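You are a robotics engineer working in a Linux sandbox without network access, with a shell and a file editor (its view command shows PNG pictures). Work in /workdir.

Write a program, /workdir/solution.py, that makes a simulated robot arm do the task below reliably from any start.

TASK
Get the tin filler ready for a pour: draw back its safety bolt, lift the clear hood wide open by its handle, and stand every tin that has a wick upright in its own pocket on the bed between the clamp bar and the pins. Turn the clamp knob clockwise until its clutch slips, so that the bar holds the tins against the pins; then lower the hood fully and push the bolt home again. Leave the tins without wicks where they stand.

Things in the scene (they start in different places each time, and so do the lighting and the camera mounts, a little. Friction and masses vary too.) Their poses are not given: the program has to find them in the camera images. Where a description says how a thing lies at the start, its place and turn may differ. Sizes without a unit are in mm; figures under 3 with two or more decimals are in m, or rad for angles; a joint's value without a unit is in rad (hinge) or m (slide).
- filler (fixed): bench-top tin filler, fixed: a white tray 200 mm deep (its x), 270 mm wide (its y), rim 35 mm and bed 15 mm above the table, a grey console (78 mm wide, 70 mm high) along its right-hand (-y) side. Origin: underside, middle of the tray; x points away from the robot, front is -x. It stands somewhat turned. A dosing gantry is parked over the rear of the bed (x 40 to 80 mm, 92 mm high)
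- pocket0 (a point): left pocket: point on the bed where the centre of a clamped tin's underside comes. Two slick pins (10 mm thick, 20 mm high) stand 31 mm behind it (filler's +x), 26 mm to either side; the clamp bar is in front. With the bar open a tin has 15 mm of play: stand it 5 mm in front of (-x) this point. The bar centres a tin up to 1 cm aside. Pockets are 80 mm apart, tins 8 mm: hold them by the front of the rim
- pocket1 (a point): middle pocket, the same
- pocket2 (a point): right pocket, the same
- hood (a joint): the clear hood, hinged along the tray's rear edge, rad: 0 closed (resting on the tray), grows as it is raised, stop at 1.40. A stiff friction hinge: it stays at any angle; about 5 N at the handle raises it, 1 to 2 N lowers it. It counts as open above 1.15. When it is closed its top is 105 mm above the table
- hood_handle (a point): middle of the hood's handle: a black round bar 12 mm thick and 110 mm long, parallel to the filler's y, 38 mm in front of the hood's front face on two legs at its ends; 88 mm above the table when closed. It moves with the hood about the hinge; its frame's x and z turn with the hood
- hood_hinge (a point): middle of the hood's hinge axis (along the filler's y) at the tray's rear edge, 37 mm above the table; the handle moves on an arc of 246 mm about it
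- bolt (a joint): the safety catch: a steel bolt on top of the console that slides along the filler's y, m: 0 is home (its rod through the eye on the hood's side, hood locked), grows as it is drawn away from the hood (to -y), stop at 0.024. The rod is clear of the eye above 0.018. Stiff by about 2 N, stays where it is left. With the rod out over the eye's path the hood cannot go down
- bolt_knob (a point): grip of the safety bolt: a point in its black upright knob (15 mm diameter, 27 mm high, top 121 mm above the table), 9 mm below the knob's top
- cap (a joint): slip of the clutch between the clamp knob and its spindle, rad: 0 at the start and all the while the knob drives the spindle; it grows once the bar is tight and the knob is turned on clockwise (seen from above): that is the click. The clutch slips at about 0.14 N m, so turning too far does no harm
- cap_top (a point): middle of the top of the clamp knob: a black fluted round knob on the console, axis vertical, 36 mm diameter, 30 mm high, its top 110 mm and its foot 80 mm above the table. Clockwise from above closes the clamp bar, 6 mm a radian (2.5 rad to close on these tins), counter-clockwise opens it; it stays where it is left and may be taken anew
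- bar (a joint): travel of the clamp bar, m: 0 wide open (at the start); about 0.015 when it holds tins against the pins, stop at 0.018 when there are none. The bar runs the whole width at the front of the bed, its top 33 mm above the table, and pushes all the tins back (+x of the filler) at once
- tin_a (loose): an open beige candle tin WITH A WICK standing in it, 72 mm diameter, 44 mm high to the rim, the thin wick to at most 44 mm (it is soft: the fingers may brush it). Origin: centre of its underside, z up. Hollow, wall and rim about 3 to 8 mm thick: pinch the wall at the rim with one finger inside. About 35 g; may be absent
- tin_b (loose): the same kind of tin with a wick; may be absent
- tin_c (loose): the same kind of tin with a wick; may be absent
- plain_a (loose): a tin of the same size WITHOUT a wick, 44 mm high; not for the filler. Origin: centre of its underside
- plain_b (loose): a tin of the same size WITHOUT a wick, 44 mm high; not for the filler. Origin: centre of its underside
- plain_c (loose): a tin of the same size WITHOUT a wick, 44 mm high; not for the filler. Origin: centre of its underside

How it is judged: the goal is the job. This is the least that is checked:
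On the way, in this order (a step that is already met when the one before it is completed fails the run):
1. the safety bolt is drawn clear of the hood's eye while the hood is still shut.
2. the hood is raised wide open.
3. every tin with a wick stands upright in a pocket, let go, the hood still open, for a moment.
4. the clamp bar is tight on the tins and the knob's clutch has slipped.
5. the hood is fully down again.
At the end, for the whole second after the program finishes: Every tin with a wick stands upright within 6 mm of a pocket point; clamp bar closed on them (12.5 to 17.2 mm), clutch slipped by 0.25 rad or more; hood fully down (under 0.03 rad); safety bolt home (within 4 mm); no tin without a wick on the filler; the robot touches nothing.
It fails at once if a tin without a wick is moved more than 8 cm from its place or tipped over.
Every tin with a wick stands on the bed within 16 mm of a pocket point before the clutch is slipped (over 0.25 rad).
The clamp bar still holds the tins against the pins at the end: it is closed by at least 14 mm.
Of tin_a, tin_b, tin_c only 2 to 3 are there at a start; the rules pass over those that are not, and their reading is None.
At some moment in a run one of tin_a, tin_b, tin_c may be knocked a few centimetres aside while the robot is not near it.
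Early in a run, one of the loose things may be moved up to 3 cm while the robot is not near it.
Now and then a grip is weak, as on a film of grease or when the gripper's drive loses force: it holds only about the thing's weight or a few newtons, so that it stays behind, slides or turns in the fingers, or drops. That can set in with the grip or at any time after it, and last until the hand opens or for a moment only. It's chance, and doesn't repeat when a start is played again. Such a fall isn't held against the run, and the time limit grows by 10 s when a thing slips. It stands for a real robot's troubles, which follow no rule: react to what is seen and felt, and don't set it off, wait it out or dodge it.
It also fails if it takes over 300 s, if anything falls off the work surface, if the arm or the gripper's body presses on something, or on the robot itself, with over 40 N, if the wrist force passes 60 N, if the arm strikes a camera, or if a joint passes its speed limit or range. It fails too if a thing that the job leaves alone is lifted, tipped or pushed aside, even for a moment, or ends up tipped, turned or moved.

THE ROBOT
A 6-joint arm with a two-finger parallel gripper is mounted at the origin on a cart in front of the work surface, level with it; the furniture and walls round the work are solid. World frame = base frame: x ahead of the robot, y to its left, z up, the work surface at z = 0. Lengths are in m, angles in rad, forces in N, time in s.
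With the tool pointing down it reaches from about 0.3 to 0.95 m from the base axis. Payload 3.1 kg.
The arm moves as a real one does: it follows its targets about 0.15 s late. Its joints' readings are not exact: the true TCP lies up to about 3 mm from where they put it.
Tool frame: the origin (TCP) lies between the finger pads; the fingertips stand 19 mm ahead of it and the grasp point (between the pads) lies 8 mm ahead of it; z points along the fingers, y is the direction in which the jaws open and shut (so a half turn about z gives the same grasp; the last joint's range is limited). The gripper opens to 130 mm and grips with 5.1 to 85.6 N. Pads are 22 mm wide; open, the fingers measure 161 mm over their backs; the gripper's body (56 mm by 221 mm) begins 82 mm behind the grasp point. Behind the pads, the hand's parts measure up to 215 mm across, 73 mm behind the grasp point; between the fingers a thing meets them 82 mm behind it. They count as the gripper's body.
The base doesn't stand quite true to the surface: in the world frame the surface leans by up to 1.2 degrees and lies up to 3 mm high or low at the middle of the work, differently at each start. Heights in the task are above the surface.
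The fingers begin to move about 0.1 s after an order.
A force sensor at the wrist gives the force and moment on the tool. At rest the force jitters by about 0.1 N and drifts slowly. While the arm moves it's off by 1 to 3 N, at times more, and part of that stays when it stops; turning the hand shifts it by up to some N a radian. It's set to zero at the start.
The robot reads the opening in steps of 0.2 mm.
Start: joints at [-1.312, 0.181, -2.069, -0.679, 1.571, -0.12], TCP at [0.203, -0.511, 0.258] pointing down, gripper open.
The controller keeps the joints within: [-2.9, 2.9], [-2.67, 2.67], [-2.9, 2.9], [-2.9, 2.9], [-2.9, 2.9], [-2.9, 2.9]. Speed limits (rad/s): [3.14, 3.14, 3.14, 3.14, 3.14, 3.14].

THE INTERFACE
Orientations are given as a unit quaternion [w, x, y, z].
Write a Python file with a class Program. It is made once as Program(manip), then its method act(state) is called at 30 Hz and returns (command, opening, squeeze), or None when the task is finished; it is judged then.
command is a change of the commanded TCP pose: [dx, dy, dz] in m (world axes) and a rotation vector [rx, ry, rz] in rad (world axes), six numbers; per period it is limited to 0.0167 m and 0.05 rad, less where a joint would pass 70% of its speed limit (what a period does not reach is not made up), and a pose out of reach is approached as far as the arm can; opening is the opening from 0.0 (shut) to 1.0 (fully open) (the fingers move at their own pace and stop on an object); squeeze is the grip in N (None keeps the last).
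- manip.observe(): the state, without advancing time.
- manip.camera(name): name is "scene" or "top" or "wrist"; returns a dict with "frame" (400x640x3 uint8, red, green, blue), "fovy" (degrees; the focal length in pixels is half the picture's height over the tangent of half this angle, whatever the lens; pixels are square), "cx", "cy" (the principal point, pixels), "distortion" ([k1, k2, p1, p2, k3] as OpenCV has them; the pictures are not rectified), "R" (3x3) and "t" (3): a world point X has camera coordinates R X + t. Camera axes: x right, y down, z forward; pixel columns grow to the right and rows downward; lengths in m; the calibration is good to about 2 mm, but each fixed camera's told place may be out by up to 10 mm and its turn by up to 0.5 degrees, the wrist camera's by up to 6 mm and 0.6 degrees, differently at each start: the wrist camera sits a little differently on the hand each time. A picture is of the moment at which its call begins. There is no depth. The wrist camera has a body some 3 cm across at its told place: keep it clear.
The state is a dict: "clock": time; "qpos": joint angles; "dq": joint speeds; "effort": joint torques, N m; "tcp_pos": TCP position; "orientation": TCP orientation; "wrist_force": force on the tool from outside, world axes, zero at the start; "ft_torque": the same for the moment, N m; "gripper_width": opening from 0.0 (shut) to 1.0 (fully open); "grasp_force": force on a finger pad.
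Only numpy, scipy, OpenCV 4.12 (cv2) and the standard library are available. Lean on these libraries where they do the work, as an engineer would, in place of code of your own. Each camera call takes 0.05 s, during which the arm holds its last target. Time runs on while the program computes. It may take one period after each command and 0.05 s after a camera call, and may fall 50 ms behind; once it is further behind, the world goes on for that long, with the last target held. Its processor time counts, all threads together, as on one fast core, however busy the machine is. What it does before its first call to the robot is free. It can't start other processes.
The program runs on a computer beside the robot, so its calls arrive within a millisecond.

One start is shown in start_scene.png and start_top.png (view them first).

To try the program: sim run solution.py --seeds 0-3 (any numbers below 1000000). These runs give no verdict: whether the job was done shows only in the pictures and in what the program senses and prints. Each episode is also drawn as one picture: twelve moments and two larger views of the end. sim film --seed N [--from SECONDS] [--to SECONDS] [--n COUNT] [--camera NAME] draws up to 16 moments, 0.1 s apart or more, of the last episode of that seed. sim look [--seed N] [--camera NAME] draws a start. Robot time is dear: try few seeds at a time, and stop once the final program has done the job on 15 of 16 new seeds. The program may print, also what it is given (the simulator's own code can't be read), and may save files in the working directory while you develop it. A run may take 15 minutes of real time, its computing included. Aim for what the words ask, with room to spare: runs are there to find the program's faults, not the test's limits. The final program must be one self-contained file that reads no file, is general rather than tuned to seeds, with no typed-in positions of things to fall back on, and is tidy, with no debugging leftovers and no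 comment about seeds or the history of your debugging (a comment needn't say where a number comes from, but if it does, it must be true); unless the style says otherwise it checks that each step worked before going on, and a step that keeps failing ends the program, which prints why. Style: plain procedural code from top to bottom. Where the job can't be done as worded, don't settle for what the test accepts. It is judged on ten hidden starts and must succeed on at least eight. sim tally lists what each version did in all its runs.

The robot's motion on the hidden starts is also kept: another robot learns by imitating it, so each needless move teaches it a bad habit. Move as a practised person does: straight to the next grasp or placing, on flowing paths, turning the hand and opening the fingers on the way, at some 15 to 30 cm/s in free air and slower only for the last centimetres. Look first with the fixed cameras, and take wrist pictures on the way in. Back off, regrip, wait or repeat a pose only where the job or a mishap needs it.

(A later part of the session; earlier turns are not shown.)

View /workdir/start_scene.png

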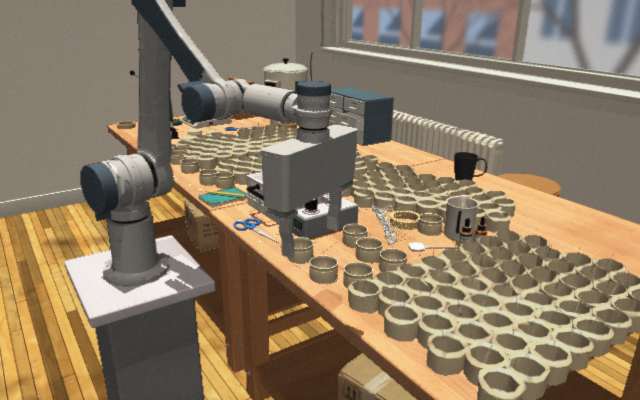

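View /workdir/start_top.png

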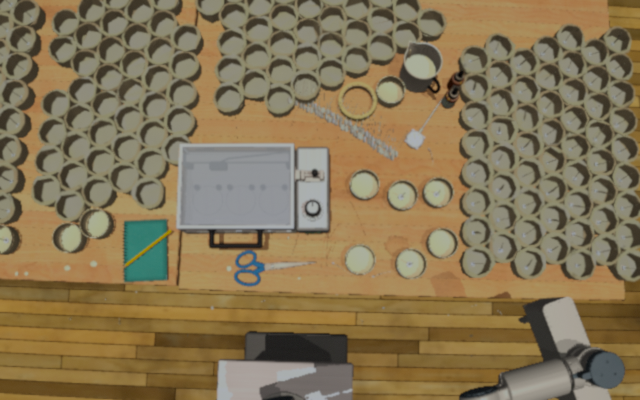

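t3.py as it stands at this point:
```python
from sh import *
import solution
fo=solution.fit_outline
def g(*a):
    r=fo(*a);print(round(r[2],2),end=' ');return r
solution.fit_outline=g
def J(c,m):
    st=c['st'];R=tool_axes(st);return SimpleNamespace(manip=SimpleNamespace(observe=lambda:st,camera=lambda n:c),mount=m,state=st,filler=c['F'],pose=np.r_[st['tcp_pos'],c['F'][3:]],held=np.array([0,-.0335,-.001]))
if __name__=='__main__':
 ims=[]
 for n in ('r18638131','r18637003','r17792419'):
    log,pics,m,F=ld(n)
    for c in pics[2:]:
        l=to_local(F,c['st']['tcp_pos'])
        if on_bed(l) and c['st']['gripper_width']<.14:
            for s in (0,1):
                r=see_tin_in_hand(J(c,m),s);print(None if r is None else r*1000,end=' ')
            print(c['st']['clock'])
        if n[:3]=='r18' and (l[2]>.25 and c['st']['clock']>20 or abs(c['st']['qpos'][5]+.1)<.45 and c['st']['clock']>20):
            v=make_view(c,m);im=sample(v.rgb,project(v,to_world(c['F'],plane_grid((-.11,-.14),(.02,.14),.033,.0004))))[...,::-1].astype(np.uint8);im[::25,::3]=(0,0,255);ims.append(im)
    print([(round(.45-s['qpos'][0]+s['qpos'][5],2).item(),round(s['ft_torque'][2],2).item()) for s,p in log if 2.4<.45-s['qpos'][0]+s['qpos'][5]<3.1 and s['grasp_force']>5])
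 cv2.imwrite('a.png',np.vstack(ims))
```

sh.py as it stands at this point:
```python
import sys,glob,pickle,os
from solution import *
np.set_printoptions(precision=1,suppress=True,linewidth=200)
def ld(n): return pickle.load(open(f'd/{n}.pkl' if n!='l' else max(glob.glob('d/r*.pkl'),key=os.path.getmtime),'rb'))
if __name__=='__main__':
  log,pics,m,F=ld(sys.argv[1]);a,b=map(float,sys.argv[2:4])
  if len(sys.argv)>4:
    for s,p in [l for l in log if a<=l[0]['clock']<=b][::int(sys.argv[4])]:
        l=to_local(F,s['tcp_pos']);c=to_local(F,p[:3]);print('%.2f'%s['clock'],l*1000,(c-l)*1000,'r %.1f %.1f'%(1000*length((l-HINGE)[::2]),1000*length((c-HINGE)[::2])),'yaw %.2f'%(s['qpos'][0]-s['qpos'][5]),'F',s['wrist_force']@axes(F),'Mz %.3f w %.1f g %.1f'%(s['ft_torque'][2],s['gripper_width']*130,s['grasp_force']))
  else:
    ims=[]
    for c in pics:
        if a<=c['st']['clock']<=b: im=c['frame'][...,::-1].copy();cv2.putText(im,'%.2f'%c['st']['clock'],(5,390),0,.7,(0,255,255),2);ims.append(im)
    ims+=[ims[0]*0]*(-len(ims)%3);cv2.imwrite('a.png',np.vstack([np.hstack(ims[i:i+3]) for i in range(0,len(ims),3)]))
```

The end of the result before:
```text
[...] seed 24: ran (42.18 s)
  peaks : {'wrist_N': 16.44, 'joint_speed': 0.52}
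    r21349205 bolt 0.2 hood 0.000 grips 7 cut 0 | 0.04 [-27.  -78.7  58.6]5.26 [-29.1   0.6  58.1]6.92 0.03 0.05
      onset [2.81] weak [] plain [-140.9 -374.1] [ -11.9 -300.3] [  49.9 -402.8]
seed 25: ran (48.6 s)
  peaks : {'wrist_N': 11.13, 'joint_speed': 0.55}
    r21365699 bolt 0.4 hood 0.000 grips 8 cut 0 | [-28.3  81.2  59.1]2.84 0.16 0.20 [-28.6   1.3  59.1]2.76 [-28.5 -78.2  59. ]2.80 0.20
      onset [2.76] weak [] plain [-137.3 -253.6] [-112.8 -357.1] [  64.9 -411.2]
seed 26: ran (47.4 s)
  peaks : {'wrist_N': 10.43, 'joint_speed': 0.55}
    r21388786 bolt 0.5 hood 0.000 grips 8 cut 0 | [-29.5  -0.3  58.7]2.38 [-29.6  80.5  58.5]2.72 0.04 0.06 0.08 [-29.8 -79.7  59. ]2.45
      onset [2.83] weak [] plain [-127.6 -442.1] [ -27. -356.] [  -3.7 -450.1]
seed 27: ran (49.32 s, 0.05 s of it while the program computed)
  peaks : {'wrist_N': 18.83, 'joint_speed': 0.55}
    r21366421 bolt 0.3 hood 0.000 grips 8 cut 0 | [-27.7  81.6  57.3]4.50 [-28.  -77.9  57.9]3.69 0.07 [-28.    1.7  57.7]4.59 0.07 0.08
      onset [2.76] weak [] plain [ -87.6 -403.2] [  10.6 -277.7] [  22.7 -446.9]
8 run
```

```bash
cd /workdir; cat > ends.py <<'E'
from t3 import *
solution.fit_outline=fo
ims=[]
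for n in sys.argv[1:]:
    log,pics,m,F=ld(n);hi=[c for c in pics[2:] if c['st']['tcp_pos'][2]>.24][-1]
    j=J(hi,m);j.lag=.004;j.previous=[s for s,_ in log if s['clock']<hi['st']['clock']-.01][-1]
    K=np.array([(.65-s['qpos'][0]+s['qpos'][5],s['ft_torque'][2]) for s,_ in log if .26<s['gripper_width']<.29 and s['grasp_force']>5])
    print(n,'off',[round(1000*float(min(length((to_local(j.filler,r)-POCKETS)[:,:2]))),1) for r,_ in measure_tins(j,wrist_view(j),(-.13,-.15),(.07,.15),BED)],'Mz',[int(100*np.median(K[abs(K[:,0]-a)<.05,1])) for a in (2.3,2.5,2.6,2.7,2.8,2.9,3,3.3)])
    im=np.hstack([cv2.resize(x[...,::-1],(320,200),interpolation=cv2.INTER_CUBIC) for x in (pics[0]['frame'][140:290,270:510],hi['frame'][100:380,150:598],pics[-1]['frame'][120:380,150:566])]);cv2.putText(im,n,(325,195),0,.6,(0,255,255),2);ims.append(im)
ims+=[ims[0]*0]*(len(ims)%2);cv2.imwrite('a.png',np.vstack([np.hstack(ims[i:i+2]) for i in range(0,len(ims),2)]))
E
python3 ends.py r21237013 r21251615 r21260516 r21260706 r21349205 r21365699 r21388786 r21366421
cat > weak.py <<'E'
_D={'cur':None,'n':0}
def _fault(job,r):
    l=tcp_local(job)
    if job.opening>0: _D['cur']=None;return r
    if _D['cur'] is None:
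        k='knob' if length(l-KNOB)<.02 else 'bolt%d'%(job.held is None) if length(l-BOLT)<.04 else 'hood%d'%(job.held is None) if abs(length((l-HINGE)[::2])-.246)<.02 and abs(l[1])<.02 else 'tin'
        _D['cur']=k if k not in _D and k!='tin' else '';_D[k]=1;_D['n']=0
    _D['n']+=1;k=_D['cur'];u=(job.mount[0]*3100+job.mount[1]*1700)%1
    if k and _D['n']>{'k':20+90*u,'b':12+12*u,'h':15+45*u}[k[0]]:
        return r[0],{'k':38,'b':16,'h':13 if job.state['grasp_force']>.01 or _D['n']<25+45*u else 0}[k[0]]/130,5.1
    return r
E
./go 28-30 weak.py
```

View /workdir/a.png

```text
r21237013 off [1.8, 2.0] Mz [3, 1, 1, 0, 2, 10, 10, 8]
r21251615 off [1.1, 1.3] Mz [3, 2, 3, 5, 13, 13, 13, 11]
r21260516 off [0.4, 0.9] Mz [3, 3, 4, 7, 14, 14, 13, 13]
r21260706 off [0.7, 0.9, 0.3] Mz [0, 0, -1, -1, 1, 6, 6, 6]
r21349205 off [1.6, 1.2] Mz [1, 3, 3, 3, 10, 13, 14, 14]
r21365699 off [0.5, 0.1, 0.9] Mz [4, 4, 4, 7, 14, 13, 14, 14]
r21388786 off [1.2, 1.0, 1.3] Mz [4, 3, 3, 4, 9, 15, 14, 15]
r21366421 off [1.6, 1.1, 0.8] Mz [2, 2, 2, 4, 13, 14, 14, 13]
seed 28: ran (56.68 s)
  peaks : {'wrist_N': 20.45, 'joint_speed': 0.55}
    Stopped: the knob cannot be reached with all tins in their pockets
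    r21594112 bolt 24.0 hood 1.378 grips 9 cut 5 | [-36.4  -8.3  59.2]4.63 0.09 0.07 0.08 [-27.   77.2  59.5]5.28 [-29.6 -86.3  57.6]5.57
      onset [] weak [(4, 14), (4, 15), (4, 16), (10, 11), (10, 12), (10, 13), (11, 12), (11, 13), (12, 13), (29, 5), (44, 9)] plain [-107.4 -306.1] [ -72.3 -500.6] [  18.5 -400.4]
seed 29: ran (62.74 s, 0.07 s of it while the program computed)
  peaks : {'wrist_N': 36.06, 'joint_speed': 0.55}
    r21586094 bolt 23.4 hood 1.387 grips 8 cut 1 | [-29.9   0.   59.6]3.41 [-29.4 -79.8  59.2]3.91 0.08 0.10 0.07 [-29.3  76.3  60.7]2.93
      onset [2.75] weak [(4, 14), (4, 15), (4, 16), (10, 11), (10, 12), (10, 13), (11, 12), (11, 13), (12, 12), (42, 35), (43, 37), (44, 37), (44, 38)] plain [ -58.9 -439.3] [  27.8 -279.9] [  36.  -375.8]
    r21627815 bolt 0.0 hood 0.000 grips 12 cut 1 | [-29.9   0.5  59.2]3.41 [-29.4 -79.4  58.9]3.91 0.08 0.10 0.07 [-29.2  76.8  60.2]2.93
      onset [2.75] weak [(4, 14), (4, 15), (4, 16), (10, 11), (10, 12), (10, 13), (11, 12), (11, 13), (12, 12), (42, 35), (43, 37), (44, 37), (44, 38), (53, 11), (53, 12), (54, 12), (54, 13), (57, 14), (57, 15), (57, 16)] plain [ -59.1 -438.8] [  27.7 -279.5] [  35.9 -375.5]
seed 30: ran (52.4 s)
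  peaks : {'wrist_N': 12.42, 'joint_speed': 0.52}
    r21591133 bolt 0.0 hood 0.000 grips 10 cut 0 | [-29.2   0.7  57.6]2.24 0.08 0.06 0.07 [-30.6 -79.4  57.9]2.33
      onset [2.85] weak [(3, 14), (4, 14), (4, 15), (10, 11), (10, 12), (10, 13), (11, 12), (11, 13), (12, 13), (29, 35), (30, 37), (31, 37), (42, 11), (42, 12), (43, 12), (44, 12), (44, 13), (47, 14), (47, 15), (47, 16)] plain [-157.9 -276.2] [-129.3 -437.6] [ -39.4 -314.4]
seed 28 drawn, picture: /workdir/pics/film_56_28.png
seed 29 drawn, picture: /workdir/pics/film_56_29.png
seed 30 drawn, picture: /workdir/pics/film_56_30.png
3 run
```

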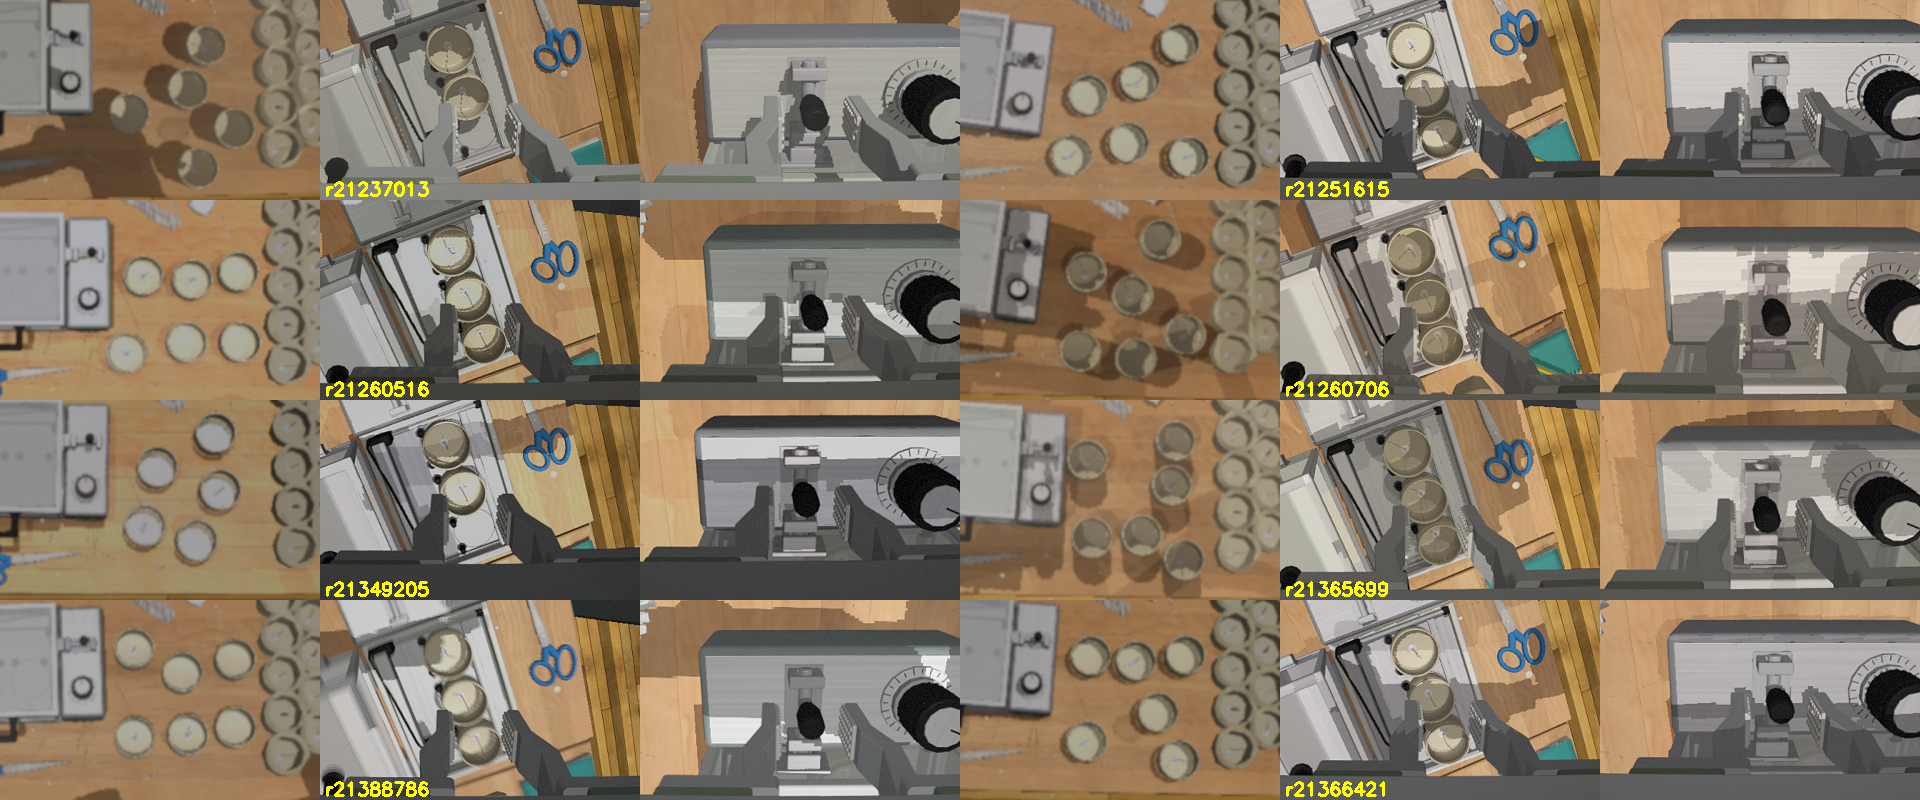

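```bash
cd /workdir; head -2 d/r21594112.txt; awk '$1<14 && /see_filler|see_joint/ || $1>14 && /in_hand/ || $1>32' d/r21594112.txt | grep -v '> '| cut -c1-85; echo; grep -v 'measure\|> ' d/r21627815.txt | head -40| cut -c1-90; grep -h 'see_pointer\|close_clamp' d/r21627815.txt d/r21591133.txt; python3 sh.py r21586094 42.3 50 2;python3 sh.py r21594112 33 50
```

View /workdir/a.png

```text
0.00  fit find_filler [ 566.6  135.4    0.     0.     0.  -117.3] 0.99
0.00  fit calibrate_mount [-1.1 -2.3  0.2  8.3  1.2  1.6] 0.96
2.93  fit see_filler [ 566.6  122.5   -0.3    0.9   -1.1 -117.4    6.1] 1.0
3.15  fit see_filler [ 565.9  123.5    1.5    6.3    2.7 -110.5    1.3] 1.0
4.73  fit see_joint [19.7 -0.2  0.   0.1] 0.89
4.73  fit see_filler [ 565.9  123.4    1.5    5.8    2.1 -110.9    1.5] 0.89
4.73  fit see_filler [ 565.8  123.4    1.4    5.5    2.1 -110.9    1.6] 0.93
5.37  fit see_filler [ 565.4  123.6    1.9    8.     3.  -110.2    1.9] 1.0
5.62  fit see_filler [ 565.5  123.9    2.4   10.     3.  -109.8    1.5] 1.0
6.93  fit see_joint [24.2  0.1 -0.   0.1] 0.93
6.93  fit see_filler [ 565.5  123.7    2.4    9.7    3.  -109.9    1.5] 0.93
8.02  fit see_filler [ 567.5  124.5    1.9    9.1    2.4 -111.7    0.9] 1.0
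8.37  fit see_filler [ 567.8  124.7    1.9    8.8    1.5 -112.3    1. ] 1.0
8.58  fit see_filler [ 568.1  125.     1.3    6.8    1.7 -112.6    0.7] 0.96
12.30  fit see_joint [1378.2   -0.2   -1.2   -1.2] 1.0
16.93  fit see_tin_in_hand [-30.3 -97.1 177.8] 0.95
18.15  fit see_tin_in_hand [-29.1 -80.7  59.2] 0.81
23.28  fit see_tin_in_hand [-36.5 -18.1 176.8] 0.97
24.47  fit see_tin_in_hand [-29.1  -0.4  59.2] 1.0
30.67  fit see_tin_in_hand [-33.1  57.1 181.5] 0.53
31.72  fit see_tin_in_hand [-24.3  80.9  58.7] 1.0
32.57  fit measure_tins [-29.   -1.   57.3] 1.0
32.57  fit measure_tins [-25.4  80.1  57.8] 0.9
33.15  fit see_filler [ 568.1  124.2    2.2    5.9    1.9 -113.2    1.6] 1.0
33.15  fit measure_tins [-29.1 -80.6  57.4] 0.98
33.15  fit measure_tins [-30.4  -0.6  56.6] 0.98
33.15  fit measure_tins [-26.7  80.5  56.9] 0.92
33.67  fit see_filler [ 567.4  123.9    2.1    6.2    0.7 -113.8    1.7] 0.92
33.67  fit measure_tins [-30.4  -0.5  57.4] 1.0
33.67  fit measure_tins [-29.2 -80.6  57.1] 1.0
33.67  fit measure_tins [-26.7  80.9  56.6] 0.87
34.12  fit see_filler [ 566.9  123.5    1.7    5.9    0.3 -114.2    1.9] 0.94
34.12  fit measure_tins [-41.  -15.4  58. ] 1.0
34.12  fit measure_tins [-30.5 -87.1  57.8] 1.0
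34.12 < travel False tcp [ -55.  -162.9  156.5] F [0.4 0.2 0.6]
34.93  fit measure_tins [-41.5 -15.6  57.6] 1.0
34.93  fit measure_tins [-30.7 -87.2  57.6] 1.0
34.93  fit measure_tins [-29.5  61.2  58.6] 0.28
35.82  fit measure_tins [-40.4 -15.1  58.1] 0.84
35.82  fit measure_tins [-29.6 -86.6  57.1] 1.0
35.82  fit measure_tins [-26.8  81.   58.3] 0.71
36.33  fit measure_tins [-39.7 -14.9  58.5] 0.9
36.33  fit measure_tins [-28.8 -86.4  57.4] 1.0
36.88 < travel True tcp [-71.4 -14.1  65.6] F [-0.1 -0.1  0. ]
37.25 < grip 0.004825893541954288 tcp [-72.  -15.3  58.3] F [-0.3 -0.6  1.2]
37.25 < pick_tin True tcp [-72.  -15.3  58.3] F [-0.3 -0.6  1.2]
37.68  fit see_tin_in_hand [-40.1 -13.1  85.4] 0.92
38.27 < travel True tcp [-61.6   0.5  62.5] F [-0.2 -0.4 -0.6]
38.83  fit see_tin_in_hand [-28.6  -0.9  59. ] 0.96
38.83 < place_tin None tcp [-62.1  -0.   58.1] F [-0.3 -0.2  0.3]
39.28  fit measure_tins [-28.2 -86.3  56.6] 1.0
39.28  fit measure_tins [-29.1  -1.7  57.5] 0.94
39.93  fit measure_tins [-29.4 -86.5  57.3] 1.0
39.93  fit measure_tins [-29.9  -1.6  57.5] 0.86
40.65  fit see_filler [ 567.1  123.6    1.5    5.2    0.6 -114.3    1.9] 0.96
40.65  fit measure_tins [-30.4 -87.1  57.5] 1.0
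40.65  fit measure_tins [-30.8  -2.2  57.7] 0.9
40.65  fit measure_tins [-26.6  81.3  57.2] 0.87
41.27  fit see_filler [ 566.8  123.2    1.4    4.6    0.6 -114.4    2. ] 0.94
41.27  fit measure_tins [-35.9  -8.3  59.3] 0.51
41.27  fit measure_tins [-30.5 -86.9  58. ] 1.0
41.27 < travel False tcp [ -57.2 -165.5  152. ] F [-0.3  0.4  1.6]
42.15  fit measure_tins [-30.6 -87.   57.6] 1.0
42.15  fit measure_tins [-31.5  -2.2  58. ] 1.0
42.15  fit measure_tins [-27.7  81.4  57.4] 0.81
43.00  fit measure_tins [-29.3 -86.5  57.5] 1.0
43.00  fit measure_tins [-30.2  -1.9  58.4] 0.88
43.00  fit measure_tins [-26.6  81.   58.9] 0.57
43.48  fit measure_tins [-28.4 -86.3  57.5] 1.0
43.48  fit measure_tins [-29.5  -1.7  58.8] 0.96
44.03 < travel True tcp [-63.8  -1.4  64.7] F [-0.3 -0.4 -0.1]
44.40 < grip 0.00438717594723117 tcp [-64.   -2.4  57.6] F [-0.3 -0.4  1.1]
44.40 < pick_tin True tcp [-64.   -2.4  57.6] F [-0.3 -0.4  1.1]
44.87  fit see_tin_in_hand [-31.9  -2.7  87.9] 1.0
45.45 < travel True tcp [-62.5   0.5  62.6] F [-0.5 -0.1 -0.2]
45.92  fit see_tin_in_hand [-29.2  -0.7  59.1] 0.98
45.92 < place_tin None tcp [-62.7   0.3  58.3] F [-0.2 -0.3  0.1]
46.37  fit measure_tins [-30.7  -2.6  60.8] 0.78
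46.37  fit measure_tins [-28.1 -86.1  56.8] 1.0
47.02  fit measure_tins [-29.4 -86.3  57.7] 1.0
47.02  fit measure_tins [-30.5  -1.6  58. ] 0.92
47.73  fit see_filler [ 567.1  123.5    1.2    4.1    0.9 -114.5    2. ] 0.96
47.73  fit measure_tins [-30.4 -87.   57.6] 1.0
47.73  fit measure_tins [-31.5  -2.2  58.1] 0.88
47.73  fit measure_tins [-26.6  81.4  57.6] 0.85
48.35  fit see_filler [ 566.8  123.1    1.1    3.7    0.8 -114.6    2. ] 0.94
48.35  fit measure_tins [-36.3  -8.3  59.3] 0.51
48.35  fit measure_tins [-30.6 -86.9  58. ] 1.0
48.35 < travel False tcp [ -57.2 -165.4  152. ] F [-0.2  0.3  0.3]
49.23  fit measure_tins [-32.2  -2.3  58.4] 1.0
49.23  fit measure_tins [-30.6 -86.9  57.6] 1.0
49.23  fit measure_tins [-27.8  81.3  57.9] 0.81
50.08  fit measure_tins [-29.3 -86.5  57.7] 1.0
50.08  fit measure_tins [-30.9  -1.9  58.6] 0.89
50.08  fit measure_tins [-27.   77.1  59.4] 0.56
50.57  fit measure_tins [-28.4 -86.2  57.6] 1.0
50.57  fit measure_tins [-30.1  -1.7  58.9] 0.98
51.12 < travel True tcp [-64.5  -1.5  65.1] F [ 0.2 -0.4 -0.2]
51.48 < grip 0.00438717594723117 tcp [-64.7  -2.7  58. ] F [-0.4 -0.4  1.2]
51.48 < pick_tin True tcp [-64.7  -2.7  58. ] F [-0.4 -0.4  1.2]
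51.95  fit see_tin_in_hand [-32.6  -0.   88.1] 1.0
52.53 < travel True tcp [-62.8  -1.1  62.6] F [-0.2 -0.5 -0.4]
52.90  fit see_tin_in_hand [-29.1  -0.6  59.3] 0.96
52.90 < place_tin None tcp [-62.5  -2.7  58.3] F [-0.3 -0.5  0.2]
53.32  fit measure_tins [-28.1 -86.   57. ] 1.0
53.32  fit measure_tins [-29.4  -1.5  57.7] 1.0
53.97  fit measure_tins [-29.4 -86.2  57.6] 1.0
53.97  fit measure_tins [-30.3  -1.6  58.3] 0.9
54.72  fit see_filler [ 567.1  123.4    1.     3.3    1.  -114.7    2. ] 0.96
54.72  fit measure_tins [-30.4 -86.9  57.6] 1.0
54.72  fit measure_tins [-31.3  -2.1  58.1] 0.87
54.72  fit measure_tins [-26.6  81.4  57.8] 0.88
55.33  fit see_filler [ 566.8  123.1    1.     3.     1.  -114.7    2. ] 0.95
55.33  fit measure_tins [-36.4  -8.3  59.2] 0.53
55.33  fit measure_tins [-30.5 -86.8  58.1] 1.0
55.33 < travel False tcp [ -57.2 -166.3  152. ] F [-0.6  0.6  0.7]
[3.75, 3.52, 4.38, 2.12, 3.86, 5.16, 2.91, 5.61, 5.53, 4.76, 4.59, 2.32, 2.57, 4.63, 
[0.1, 0.09, 0.07, 0.1, 0.08, 0.12, 0.1, 0.04, 0.08, 0.11]
[0.06, 0.05, 0.08, 0.09]
[0.08, 0.04, 0.34, 0.05, 0.06, 0.27, 0.26]
[6.27, 7.2, 5.22, 5.34, 4.79, 5.01]
[4.94, 5.25, 4.87, 7.22, 6.98, 7.15, 7.24, 4.65, 4.26, 3.67, 4.94, 3.11, 7.44, 6.8, 5

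0.00  fit find_filler [541.2 106.8  -0.   -0.   -0.  -62.2] 1.0
0.00  fit calibrate_mount [ 1.9  3.5 -2.4  0.6 -0.1 -7.5] 0.95
2.80  fit see_filler [544.9 106.7  -0.2   0.8  -1.5 -62.1   6.1] 0.55
3.05  fit see_filler [543.2 105.6  -0.9   2.9   4.8 -60.6   6.6] 0.95
3.37 < travel True tcp [  21.3 -179.   126.4] F [ 0.4 -0.7 -0.5]
3.70 < grip 0.014477680625862863 tcp [  22.5 -179.   119.4] F [-0.6 -0.8  1.4]
4.27 < travel True tcp [  21.7 -201.6  119.4] F [1.3 0.3 1.2]
4.60  fit see_joint [19.1 -0.4  0.   0.3] 0.82
4.60  fit see_filler [543.3 105.3  -0.7   1.2   3.  -61.8   9.2] 0.82
4.60  fit see_filler [543.2 105.2  -0.7   0.7   3.2 -61.8   9.5] 0.82
5.23  fit see_filler [543.3 105.5  -0.1   4.    3.8 -62.2   9.3] 1.0
5.48  fit see_filler [543.3 105.5  -0.1   4.6   4.5 -62.4   9.6] 1.0
5.80 < travel True tcp [  22.6 -198.1  125.3] F [ 0.7 -1.  -0.1]
6.13 < grip 0.014477680625862863 tcp [  22.5 -197.9  119.3] F [ 0.4 -0.6  0.4]
6.40 < travel True tcp [  22.6 -198.8  119.3] F [-1.3  0.9  2.3]
6.87  fit see_joint [23.4 -0.   0.   0.2] 0.82
6.87  fit see_filler [543.3 105.5  -0.1   3.9   4.  -62.7   9.9] 0.82
6.87 < slide_bolt None tcp [  21.3 -207.6  118.8] F [ 0.6 -0.4 -0.1]
7.95  fit see_filler [544.4 106.9  -0.8   3.8   5.7 -63.1  10.5] 0.42
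8.30  fit see_filler [543.3 104.7  -1.4  -1.8   4.9 -62.6   8.4] 0.69
8.52  fit see_filler [544.6 105.9  -1.9  -2.8   5.  -63.    8.2] 0.73
8.83 < travel True tcp [-139.3   -2.1   97.6] F [ 0.6 -1.2  0.2]
9.20 < grip 0.011626016260162603 tcp [-140.9   -0.5   90.4] F [-2.6 -1.9  2.9]
11.63 < travel True tcp [108.5   0.6 289.2] F [-3.4 -1.8  2.3]
12.23  fit see_joint [1387.     0.     1.5   -1.2] 1.0
12.23 < swing_hood None tcp [113.5  -0.5 290.4] F [-0.8 -0.8 -1.1]
15.13 < travel True tcp [-134.5 -298.2   49.1] F [ 0.6 -0.9 -0.6]
15.50 < grip 0.005264611136677404 tcp [-135.8 -297.2   42.7] F [ 0.7 -1.   0.6]
15.50 < pick_tin True tcp [-135.8 -297.2   42.7] F [ 0.7 -1.   0.6]
17.10  fit see_tin_in_hand [-37.5 -95.  177.8] 1.0
17.92 < travel True tcp [-62.7 -80.7  61.8] F [ 0.6 -0.9 -0.5]
18.28  fit see_tin_in_hand [-30.4 -80.5  59. ] 0.73
18.28 < place_tin None tcp [-62.4 -81.1  58.2] F [ 0.3 -1.1 -0.1]
20.82 < travel True tcp [-188.2 -396.    50.1] F [ 0.4 -0.9 -0.6]
21.15 < grip 0.00438717594723117 tcp [-188.2 -396.1   43.8] F [ 0.1 -0.9  1.2]
21.15 < pick_tin True tcp [-188.2 -396.1   43.8] F [ 0.1 -0.9  1.2]
23.42  fit see_tin_in_hand [-36.5 -14.9 178. ] 1.0
24.23 < travel True tcp [-63.4  -2.8  61.8] F [ 0.8 -1.1 -0.7]
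24.60  fit see_tin_in_hand [-31.   -0.6  59.1] 0.64
24.60 < place_tin None tcp [-63.1  -2.8  58.3] F [ 0.4 -1.   0.1]
39.75 > close_clamp
39.82  fit see_pointer [543.3 105.1  -2.4] 0.96
45.07  fit see_pointer [543.8 105.4  -2.3] 0.98
49.02  fit see_pointer [543.9 105.6  -2.2] 0.98
49.02 < close_clamp None tcp [ -59.7 -176.2  111.1] F [-1.1 -3.6 -0. ]
27.82 > close_clamp
27.88  fit see_pointer [548.7 100.3  -3.2] 0.96
33.10  fit see_pointer [549.3 100.8  -3.4] 1.0
38.68  fit see_pointer [549.4 100.8  -3.5] 1.0
38.68 < close_clamp None tcp [ -57.5 -171.1  109.1] F [1.3 0.  0.1]
42.30 [ -57.1 -174.3  107.5] [ 1.3 -0.6  1.6] r 172.2 171.6 yaw -1.84 F [ 1.1 -0.7  2.2] Mz 0.070 w 35.5 g 27.9
42.37 [ -57.1 -174.3  107.5] [ 1.3 -0.7  1.6] r 172.1 171.6 yaw -1.89 F [ 0.7 -1.4  2.6] Mz 0.064 w 35.5 g 27.9
42.43 [ -57.  -174.4  107.5] [ 1.4 -0.7  1.7] r 172.1 171.6 yaw -1.93 F [ 0.8 -1.   2.2] Mz 0.061 w 35.5 g 27.9
42.50 [ -57.1 -174.4  107.5] [ 1.5 -0.8  1.8] r 172.1 171.5 yaw -1.96 F [ 0.4 -0.8  1.8] Mz 0.063 w 35.5 g 27.9
42.57 [ -57.  -174.4  107.5] [ 1.5 -0.8  1.8] r 172.1 171.5 yaw -2.00 F [ 0.1 -0.5  1.5] Mz 0.062 w 35.5 g 27.9
42.63 [ -57.  -174.4  107.5] [ 1.5 -0.9  1.8] r 172.1 171.5 yaw -2.03 F [-0.  -1.   1.6] Mz 0.083 w 35.5 g 27.9
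42.70 [ -57.1 -174.2  107.3] [ 1.7 -1.1  2. ] r 172.2 171.4 yaw -2.06 F [-1.3 -1.1  2.1] Mz 0.091 w 35.8 g 5.2
42.77 [ -57.2 -174.3  107.3] [ 1.8 -1.2  2.1] r 172.2 171.5 yaw -2.10 F [-1.4 -1.9  2.3] Mz 0.115 w 35.8 g 5.1
42.83 [ -57.4 -175.   107.3] [ 2.  -0.6  2.2] r 172.3 171.4 yaw -2.13 F [ 0.3 -2.4  0.4] Mz 0.035 w 37.5 g 0.0
42.90 [ -57.3 -175.1  107.3] [ 1.9 -0.6  2.2] r 172.3 171.4 yaw -2.16 F [ 0.6 -2.1  0.3] Mz 0.017 w 37.9 g 0.0
42.97 [ -57.2 -175.2  107.3] [ 1.9 -0.6  2.2] r 172.2 171.4 yaw -2.20 F [ 0.5 -2.2  0.1] Mz 0.002 w 37.9 g 0.0
43.03 [ -57.2 -175.3  107.3] [ 1.9 -0.6  2.2] r 172.2 171.3 yaw -2.23 F [ 0.6 -3.   0.4] Mz 0.024 w 37.9 g 0.0
43.10 [ -57.2 -175.4  107.3] [ 1.9 -0.7  2.2] r 172.2 171.3 yaw -2.26 F [ 0.7 -2.7  0.4] Mz 0.041 w 37.9 g 0.0
43.17 [ -57.1 -175.5  107.3] [ 1.9 -0.6  2.2] r 172.1 171.3 yaw -2.30 F [-0.  -2.2 -0. ] Mz 0.027 w 37.9 g 0.1
43.23 [ -57.2 -175.6  107.2] [ 2.  -0.6  2.3] r 172.2 171.3 yaw -2.33 F [-0.4 -2.6 -0.2] Mz 0.018 w 37.9 g 0.2
43.30 [ -57.3 -175.7  107.2] [ 2.1 -0.7  2.3] r 172.3 171.3 yaw -2.36 F [-0.3 -2.1  0.4] Mz 0.070 w 37.9 g 0.4
43.37 [ -57.4 -175.8  107.1] [ 2.2 -0.7  2.4] r 172.3 171.3 yaw -2.39 F [-1.  -2.   0.4] Mz 0.038 w 37.9 g 0.6
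43.43 [ -57.5 -175.9  107. ] [ 2.3 -0.7  2.5] r 172.4 171.3 yaw -2.43 F [-1.8 -2.  -0. ] Mz 0.038 w 37.9 g 0.8
43.50 [ -57.6 -176.   107. ] [ 2.4 -0.8  2.6] r 172.4 171.4 yaw -2.46 F [-2.4 -2.5  0.2] Mz 0.064 w 37.9 g 1.0
43.57 [ -57.7 -176.1  106.9] [ 2.4 -0.8  2.7] r 172.5 171.4 yaw -2.49 F [-2.8 -2.3  0.2] Mz 0.073 w 37.9 g 1.3
43.63 [ -57.8 -176.1  106.8] [ 2.4 -0.9  2.8] r 172.6 171.5 yaw -2.53 F [-4.  -1.9  0.6] Mz 0.087 w 37.9 g 1.6
43.70 [ -57.8 -176.2  106.8] [ 2.4 -0.9  2.8] r 172.6 171.6 yaw -2.56 F [-3.8 -1.7 -0.4] Mz 0.090 w 37.9 g 1.6
43.77 [ -57.7 -175.8  106.9] [ 2.1 -1.3  2.8] r 172.5 171.7 yaw -2.59 F [-2.  -2.2 -1.1] Mz 0.055 w 37.9 g 0.9
43.83 [ -57.5 -175.6  107.1] [ 1.9 -1.7  2.6] r 172.4 171.7 yaw -2.63 F [-0.9 -3.2 -0.2] Mz 0.044 w 37.9 g 0.4
43.90 [ -57.5 -175.6  107.1] [ 1.9 -1.8  2.6] r 172.4 171.8 yaw -2.66 F [-1.7 -2.6 -0.2] Mz 0.061 w 37.9 g 0.7
43.97 [ -57.5 -175.6  107.1] [ 1.8 -1.9  2.5] r 172.4 171.8 yaw -2.69 F [-2.1 -2.2  0.4] Mz 0.090 w 37.9 g 1.0
44.03 [ -57.5 -175.7  107.1] [ 1.8 -1.9  2.6] r 172.4 171.9 yaw -2.73 F [-3.  -2.2 -0.2] Mz 0.085 w 37.9 g 1.4
44.10 [ -57.5 -175.6  107.1] [ 1.7 -2.1  2.6] r 172.4 172.0 yaw -2.76 F [-3.2 -2.5 -0.5] Mz 0.093 w 37.9 g 1.2
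44.17 [ -57.5 -175.5  107.2] [ 1.5 -2.3  2.5] r 172.4 172.1 yaw -2.79 F [-2.8 -2.1 -0.1] Mz 0.081 w 37.9 g 0.9
44.23 [ -57.5 -175.5  107.3] [ 1.4 -2.4  2.4] r 172.4 172.1 yaw -2.82 F [-3.  -2.  -0.1] Mz 0.085 w 37.9 g 1.0
44.30 [ -57.4 -175.5  107.3] [ 1.4 -2.5  2.4] r 172.4 172.2 yaw -2.86 F [-2.3 -2.2 -0.4] Mz 0.087 w 37.9 g 0.9
44.37 [ -57.4 -175.4  107.4] [ 1.3 -2.6  2.3] r 172.4 172.2 yaw -2.88 F [-2.  -2.1  0.1] Mz 0.090 w 37.9 g 0.8
44.43 [ -57.4 -175.4  107.4] [ 1.3 -2.6  2.3] r 172.4 172.2 yaw -2.90 F [-2.1 -2.4 -0.1] Mz 0.083 w 37.9 g 0.9
44.50 [ -57.4 -175.5  107.6] [ 1.3 -2.6  2.2] r 172.5 172.2 yaw -2.92 F [-2.5 -2.2 -0.8] Mz 0.083 w 37.9 g 1.1
44.57 [ -57.3 -175.5  107.9] [ 1.2 -2.5  1.8] r 172.6 172.2 yaw -2.93 F [-2.3 -1.5 -1.8] Mz 0.074 w 37.9 g 1.4
44.63 [ -57.5 -175.7  108. ] [ 1.4 -2.4  1.7] r 172.7 172.2 yaw -2.94 F [-2.2 -0.2 -3.5] Mz 0.054 w 37.9 g 1.9
44.70 [ -57.6 -175.8  108.1] [ 1.5 -2.3  1.6] r 172.9 172.2 yaw -2.95 F [-1.5  1.2 -4.7] Mz 0.056 w 37.9 g 2.4
44.77 [ -57.6 -175.9  108.2] [ 1.5 -2.2  1.5] r 173.0 172.2 yaw -2.95 F [-1.7  1.9 -5.4] Mz 0.045 w 38.2 g 2.9
44.83 [ -57.6 -175.9  108.2] [ 1.5 -2.2  1.5] r 173.0 172.2 yaw -2.95 F [-1.7  2.3 -5.7] Mz 0.055 w 38.2 g 3.0
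44.90 [ -57.7 -175.9  108.2] [ 1.6 -2.1  1.5] r 173.0 172.2 yaw -2.95 F [-1.6  2.1 -5.7] Mz 0.073 w 38.2 g 3.0
44.97 [ -56.9 -178.3  109.1] [0.8 0.2 0.6] r 172.7 172.2 yaw -2.95 F [ 0.  -3.7  0.4] Mz 0.058 w 47.8 g 0.0
45.03 [ -56.7 -180.9  109.6] [0.6 2.8 0.1] r 172.7 172.2 yaw -2.95 F [-1.1 -8.9 -0.2] Mz 0.070 w 54.0 g 0.0
45.15 [ -56.4 -180.3  109.8] [ 0.3  2.2 -0.1] r 172.5 172.2 yaw -2.95 F [-0.7 -3.4  0.2] Mz 0.070 w 55.9 g 0.0
45.22 [ -56.5 -180.5  109.8] [ 0.4  2.4 -0.1] r 172.6 172.2 yaw -2.95 F [-0.5 -3.6 -0. ] Mz 0.052 w 55.9 g 0.0
45.28 [ -56.6 -180.8  109.8] [ 0.4  2.7 -0.1] r 172.6 172.2 yaw -2.94 F [-0.3 -3.8  0.1] Mz 0.047 w 55.9 g 0.0
45.35 [ -56.5 -180.6  109.8] [ 0.4  2.5 -0.1] r 172.6 172.2 yaw -2.92 F [-0.3 -3.7 -0.1] Mz 0.058 w 55.9 g 0.0
45.42 [ -56.5 -180.6  109.8] [ 0.4  2.5 -0.1] r 172.6 172.2 yaw -2.89 F [-0.1 -3.7 -0.3] Mz 0.049 w 55.9 g 0.0
45.48 [ -56.5 -180.6  109.8] [ 0.4  2.5 -0.1] r 172.6 172.2 yaw -2.84 F [-0.6 -3.5  0.2] Mz 0.008 w 55.9 g 0.0
45.55 [ -56.5 -180.6  109.8] [ 0.4  2.5 -0.1] r 172.6 172.2 yaw -2.78 F [-0.2 -3.2 -0. ] Mz 0.057 w 55.9 g 0.0
45.62 [ -56.5 -180.6  109.8] [ 0.4  2.5 -0.1] r 172.6 172.2 yaw -2.69 F [-0.3 -3.5 -0.4] Mz 0.051 w 55.9 g 0.0
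45.68 [ -56.5 -180.6  109.8] [ 0.4  2.5 -0.1] r 172.6 172.2 yaw -2.61 F [ 0.1 -3.5  0. ] Mz 0.029 w 55.9 g 0.0
45.75 [ -56.5 -180.6  109.8] [ 0.4  2.5 -0.1] r 172.6 172.2 yaw -2.52 F [ 0.4 -3.2  0.2] Mz 0.040 w 55.9 g 0.0
45.82 [ -56.5 -180.6  109.8] [ 0.4  2.5 -0.1] r 172.6 172.2 yaw -2.42 F [ 0.7 -2.4 -0. ] Mz 0.030 w 55.9 g 0.0
45.88 [ -56.5 -180.6  109.8] [ 0.4  2.5 -0.1] r 172.6 172.2 yaw -2.33 F [ 0.7 -3.   0. ] Mz 0.046 w 55.9 g 0.0
45.95 [ -56.5 -180.6  109.8] [ 0.4  2.5 -0.1] r 172.6 172.2 yaw -2.26 F [ 1.2 -3.  -0.4] Mz 0.058 w 55.9 g 0.0
46.02 [ -56.5 -180.7  109.8] [ 0.4  2.6 -0.1] r 172.6 172.2 yaw -2.20 F [ 0.8 -2.4  0.6] Mz 0.022 w 55.9 g 0.0
46.08 [ -56.5 -180.6  109.8] [ 0.4  2.6 -0.1] r 172.6 172.2 yaw -2.15 F [ 0.5 -2.   0.1] Mz 0.034 w 55.9 g 0.0
46.15 [ -56.5 -180.6  109.8] [ 0.4  2.5 -0.1] r 172.6 172.2 yaw -2.13 F [ 0.4 -2.   0.2] Mz 0.019 w 55.9 g 0.0
46.22 [ -56.5 -180.4  109.8] [ 0.4  2.4 -0.1] r 172.6 172.2 yaw -2.11 F [ 0.6 -1.9  0.4] Mz 0.024 w 52.6 g 0.0
46.28 [ -57.3 -178.4  109.4] [0.8 0.5 0.7] r 173.2 172.7 yaw -2.10 F [-34.9   8.8  32.9] Mz 0.277 w 37.7 g 18.2
```

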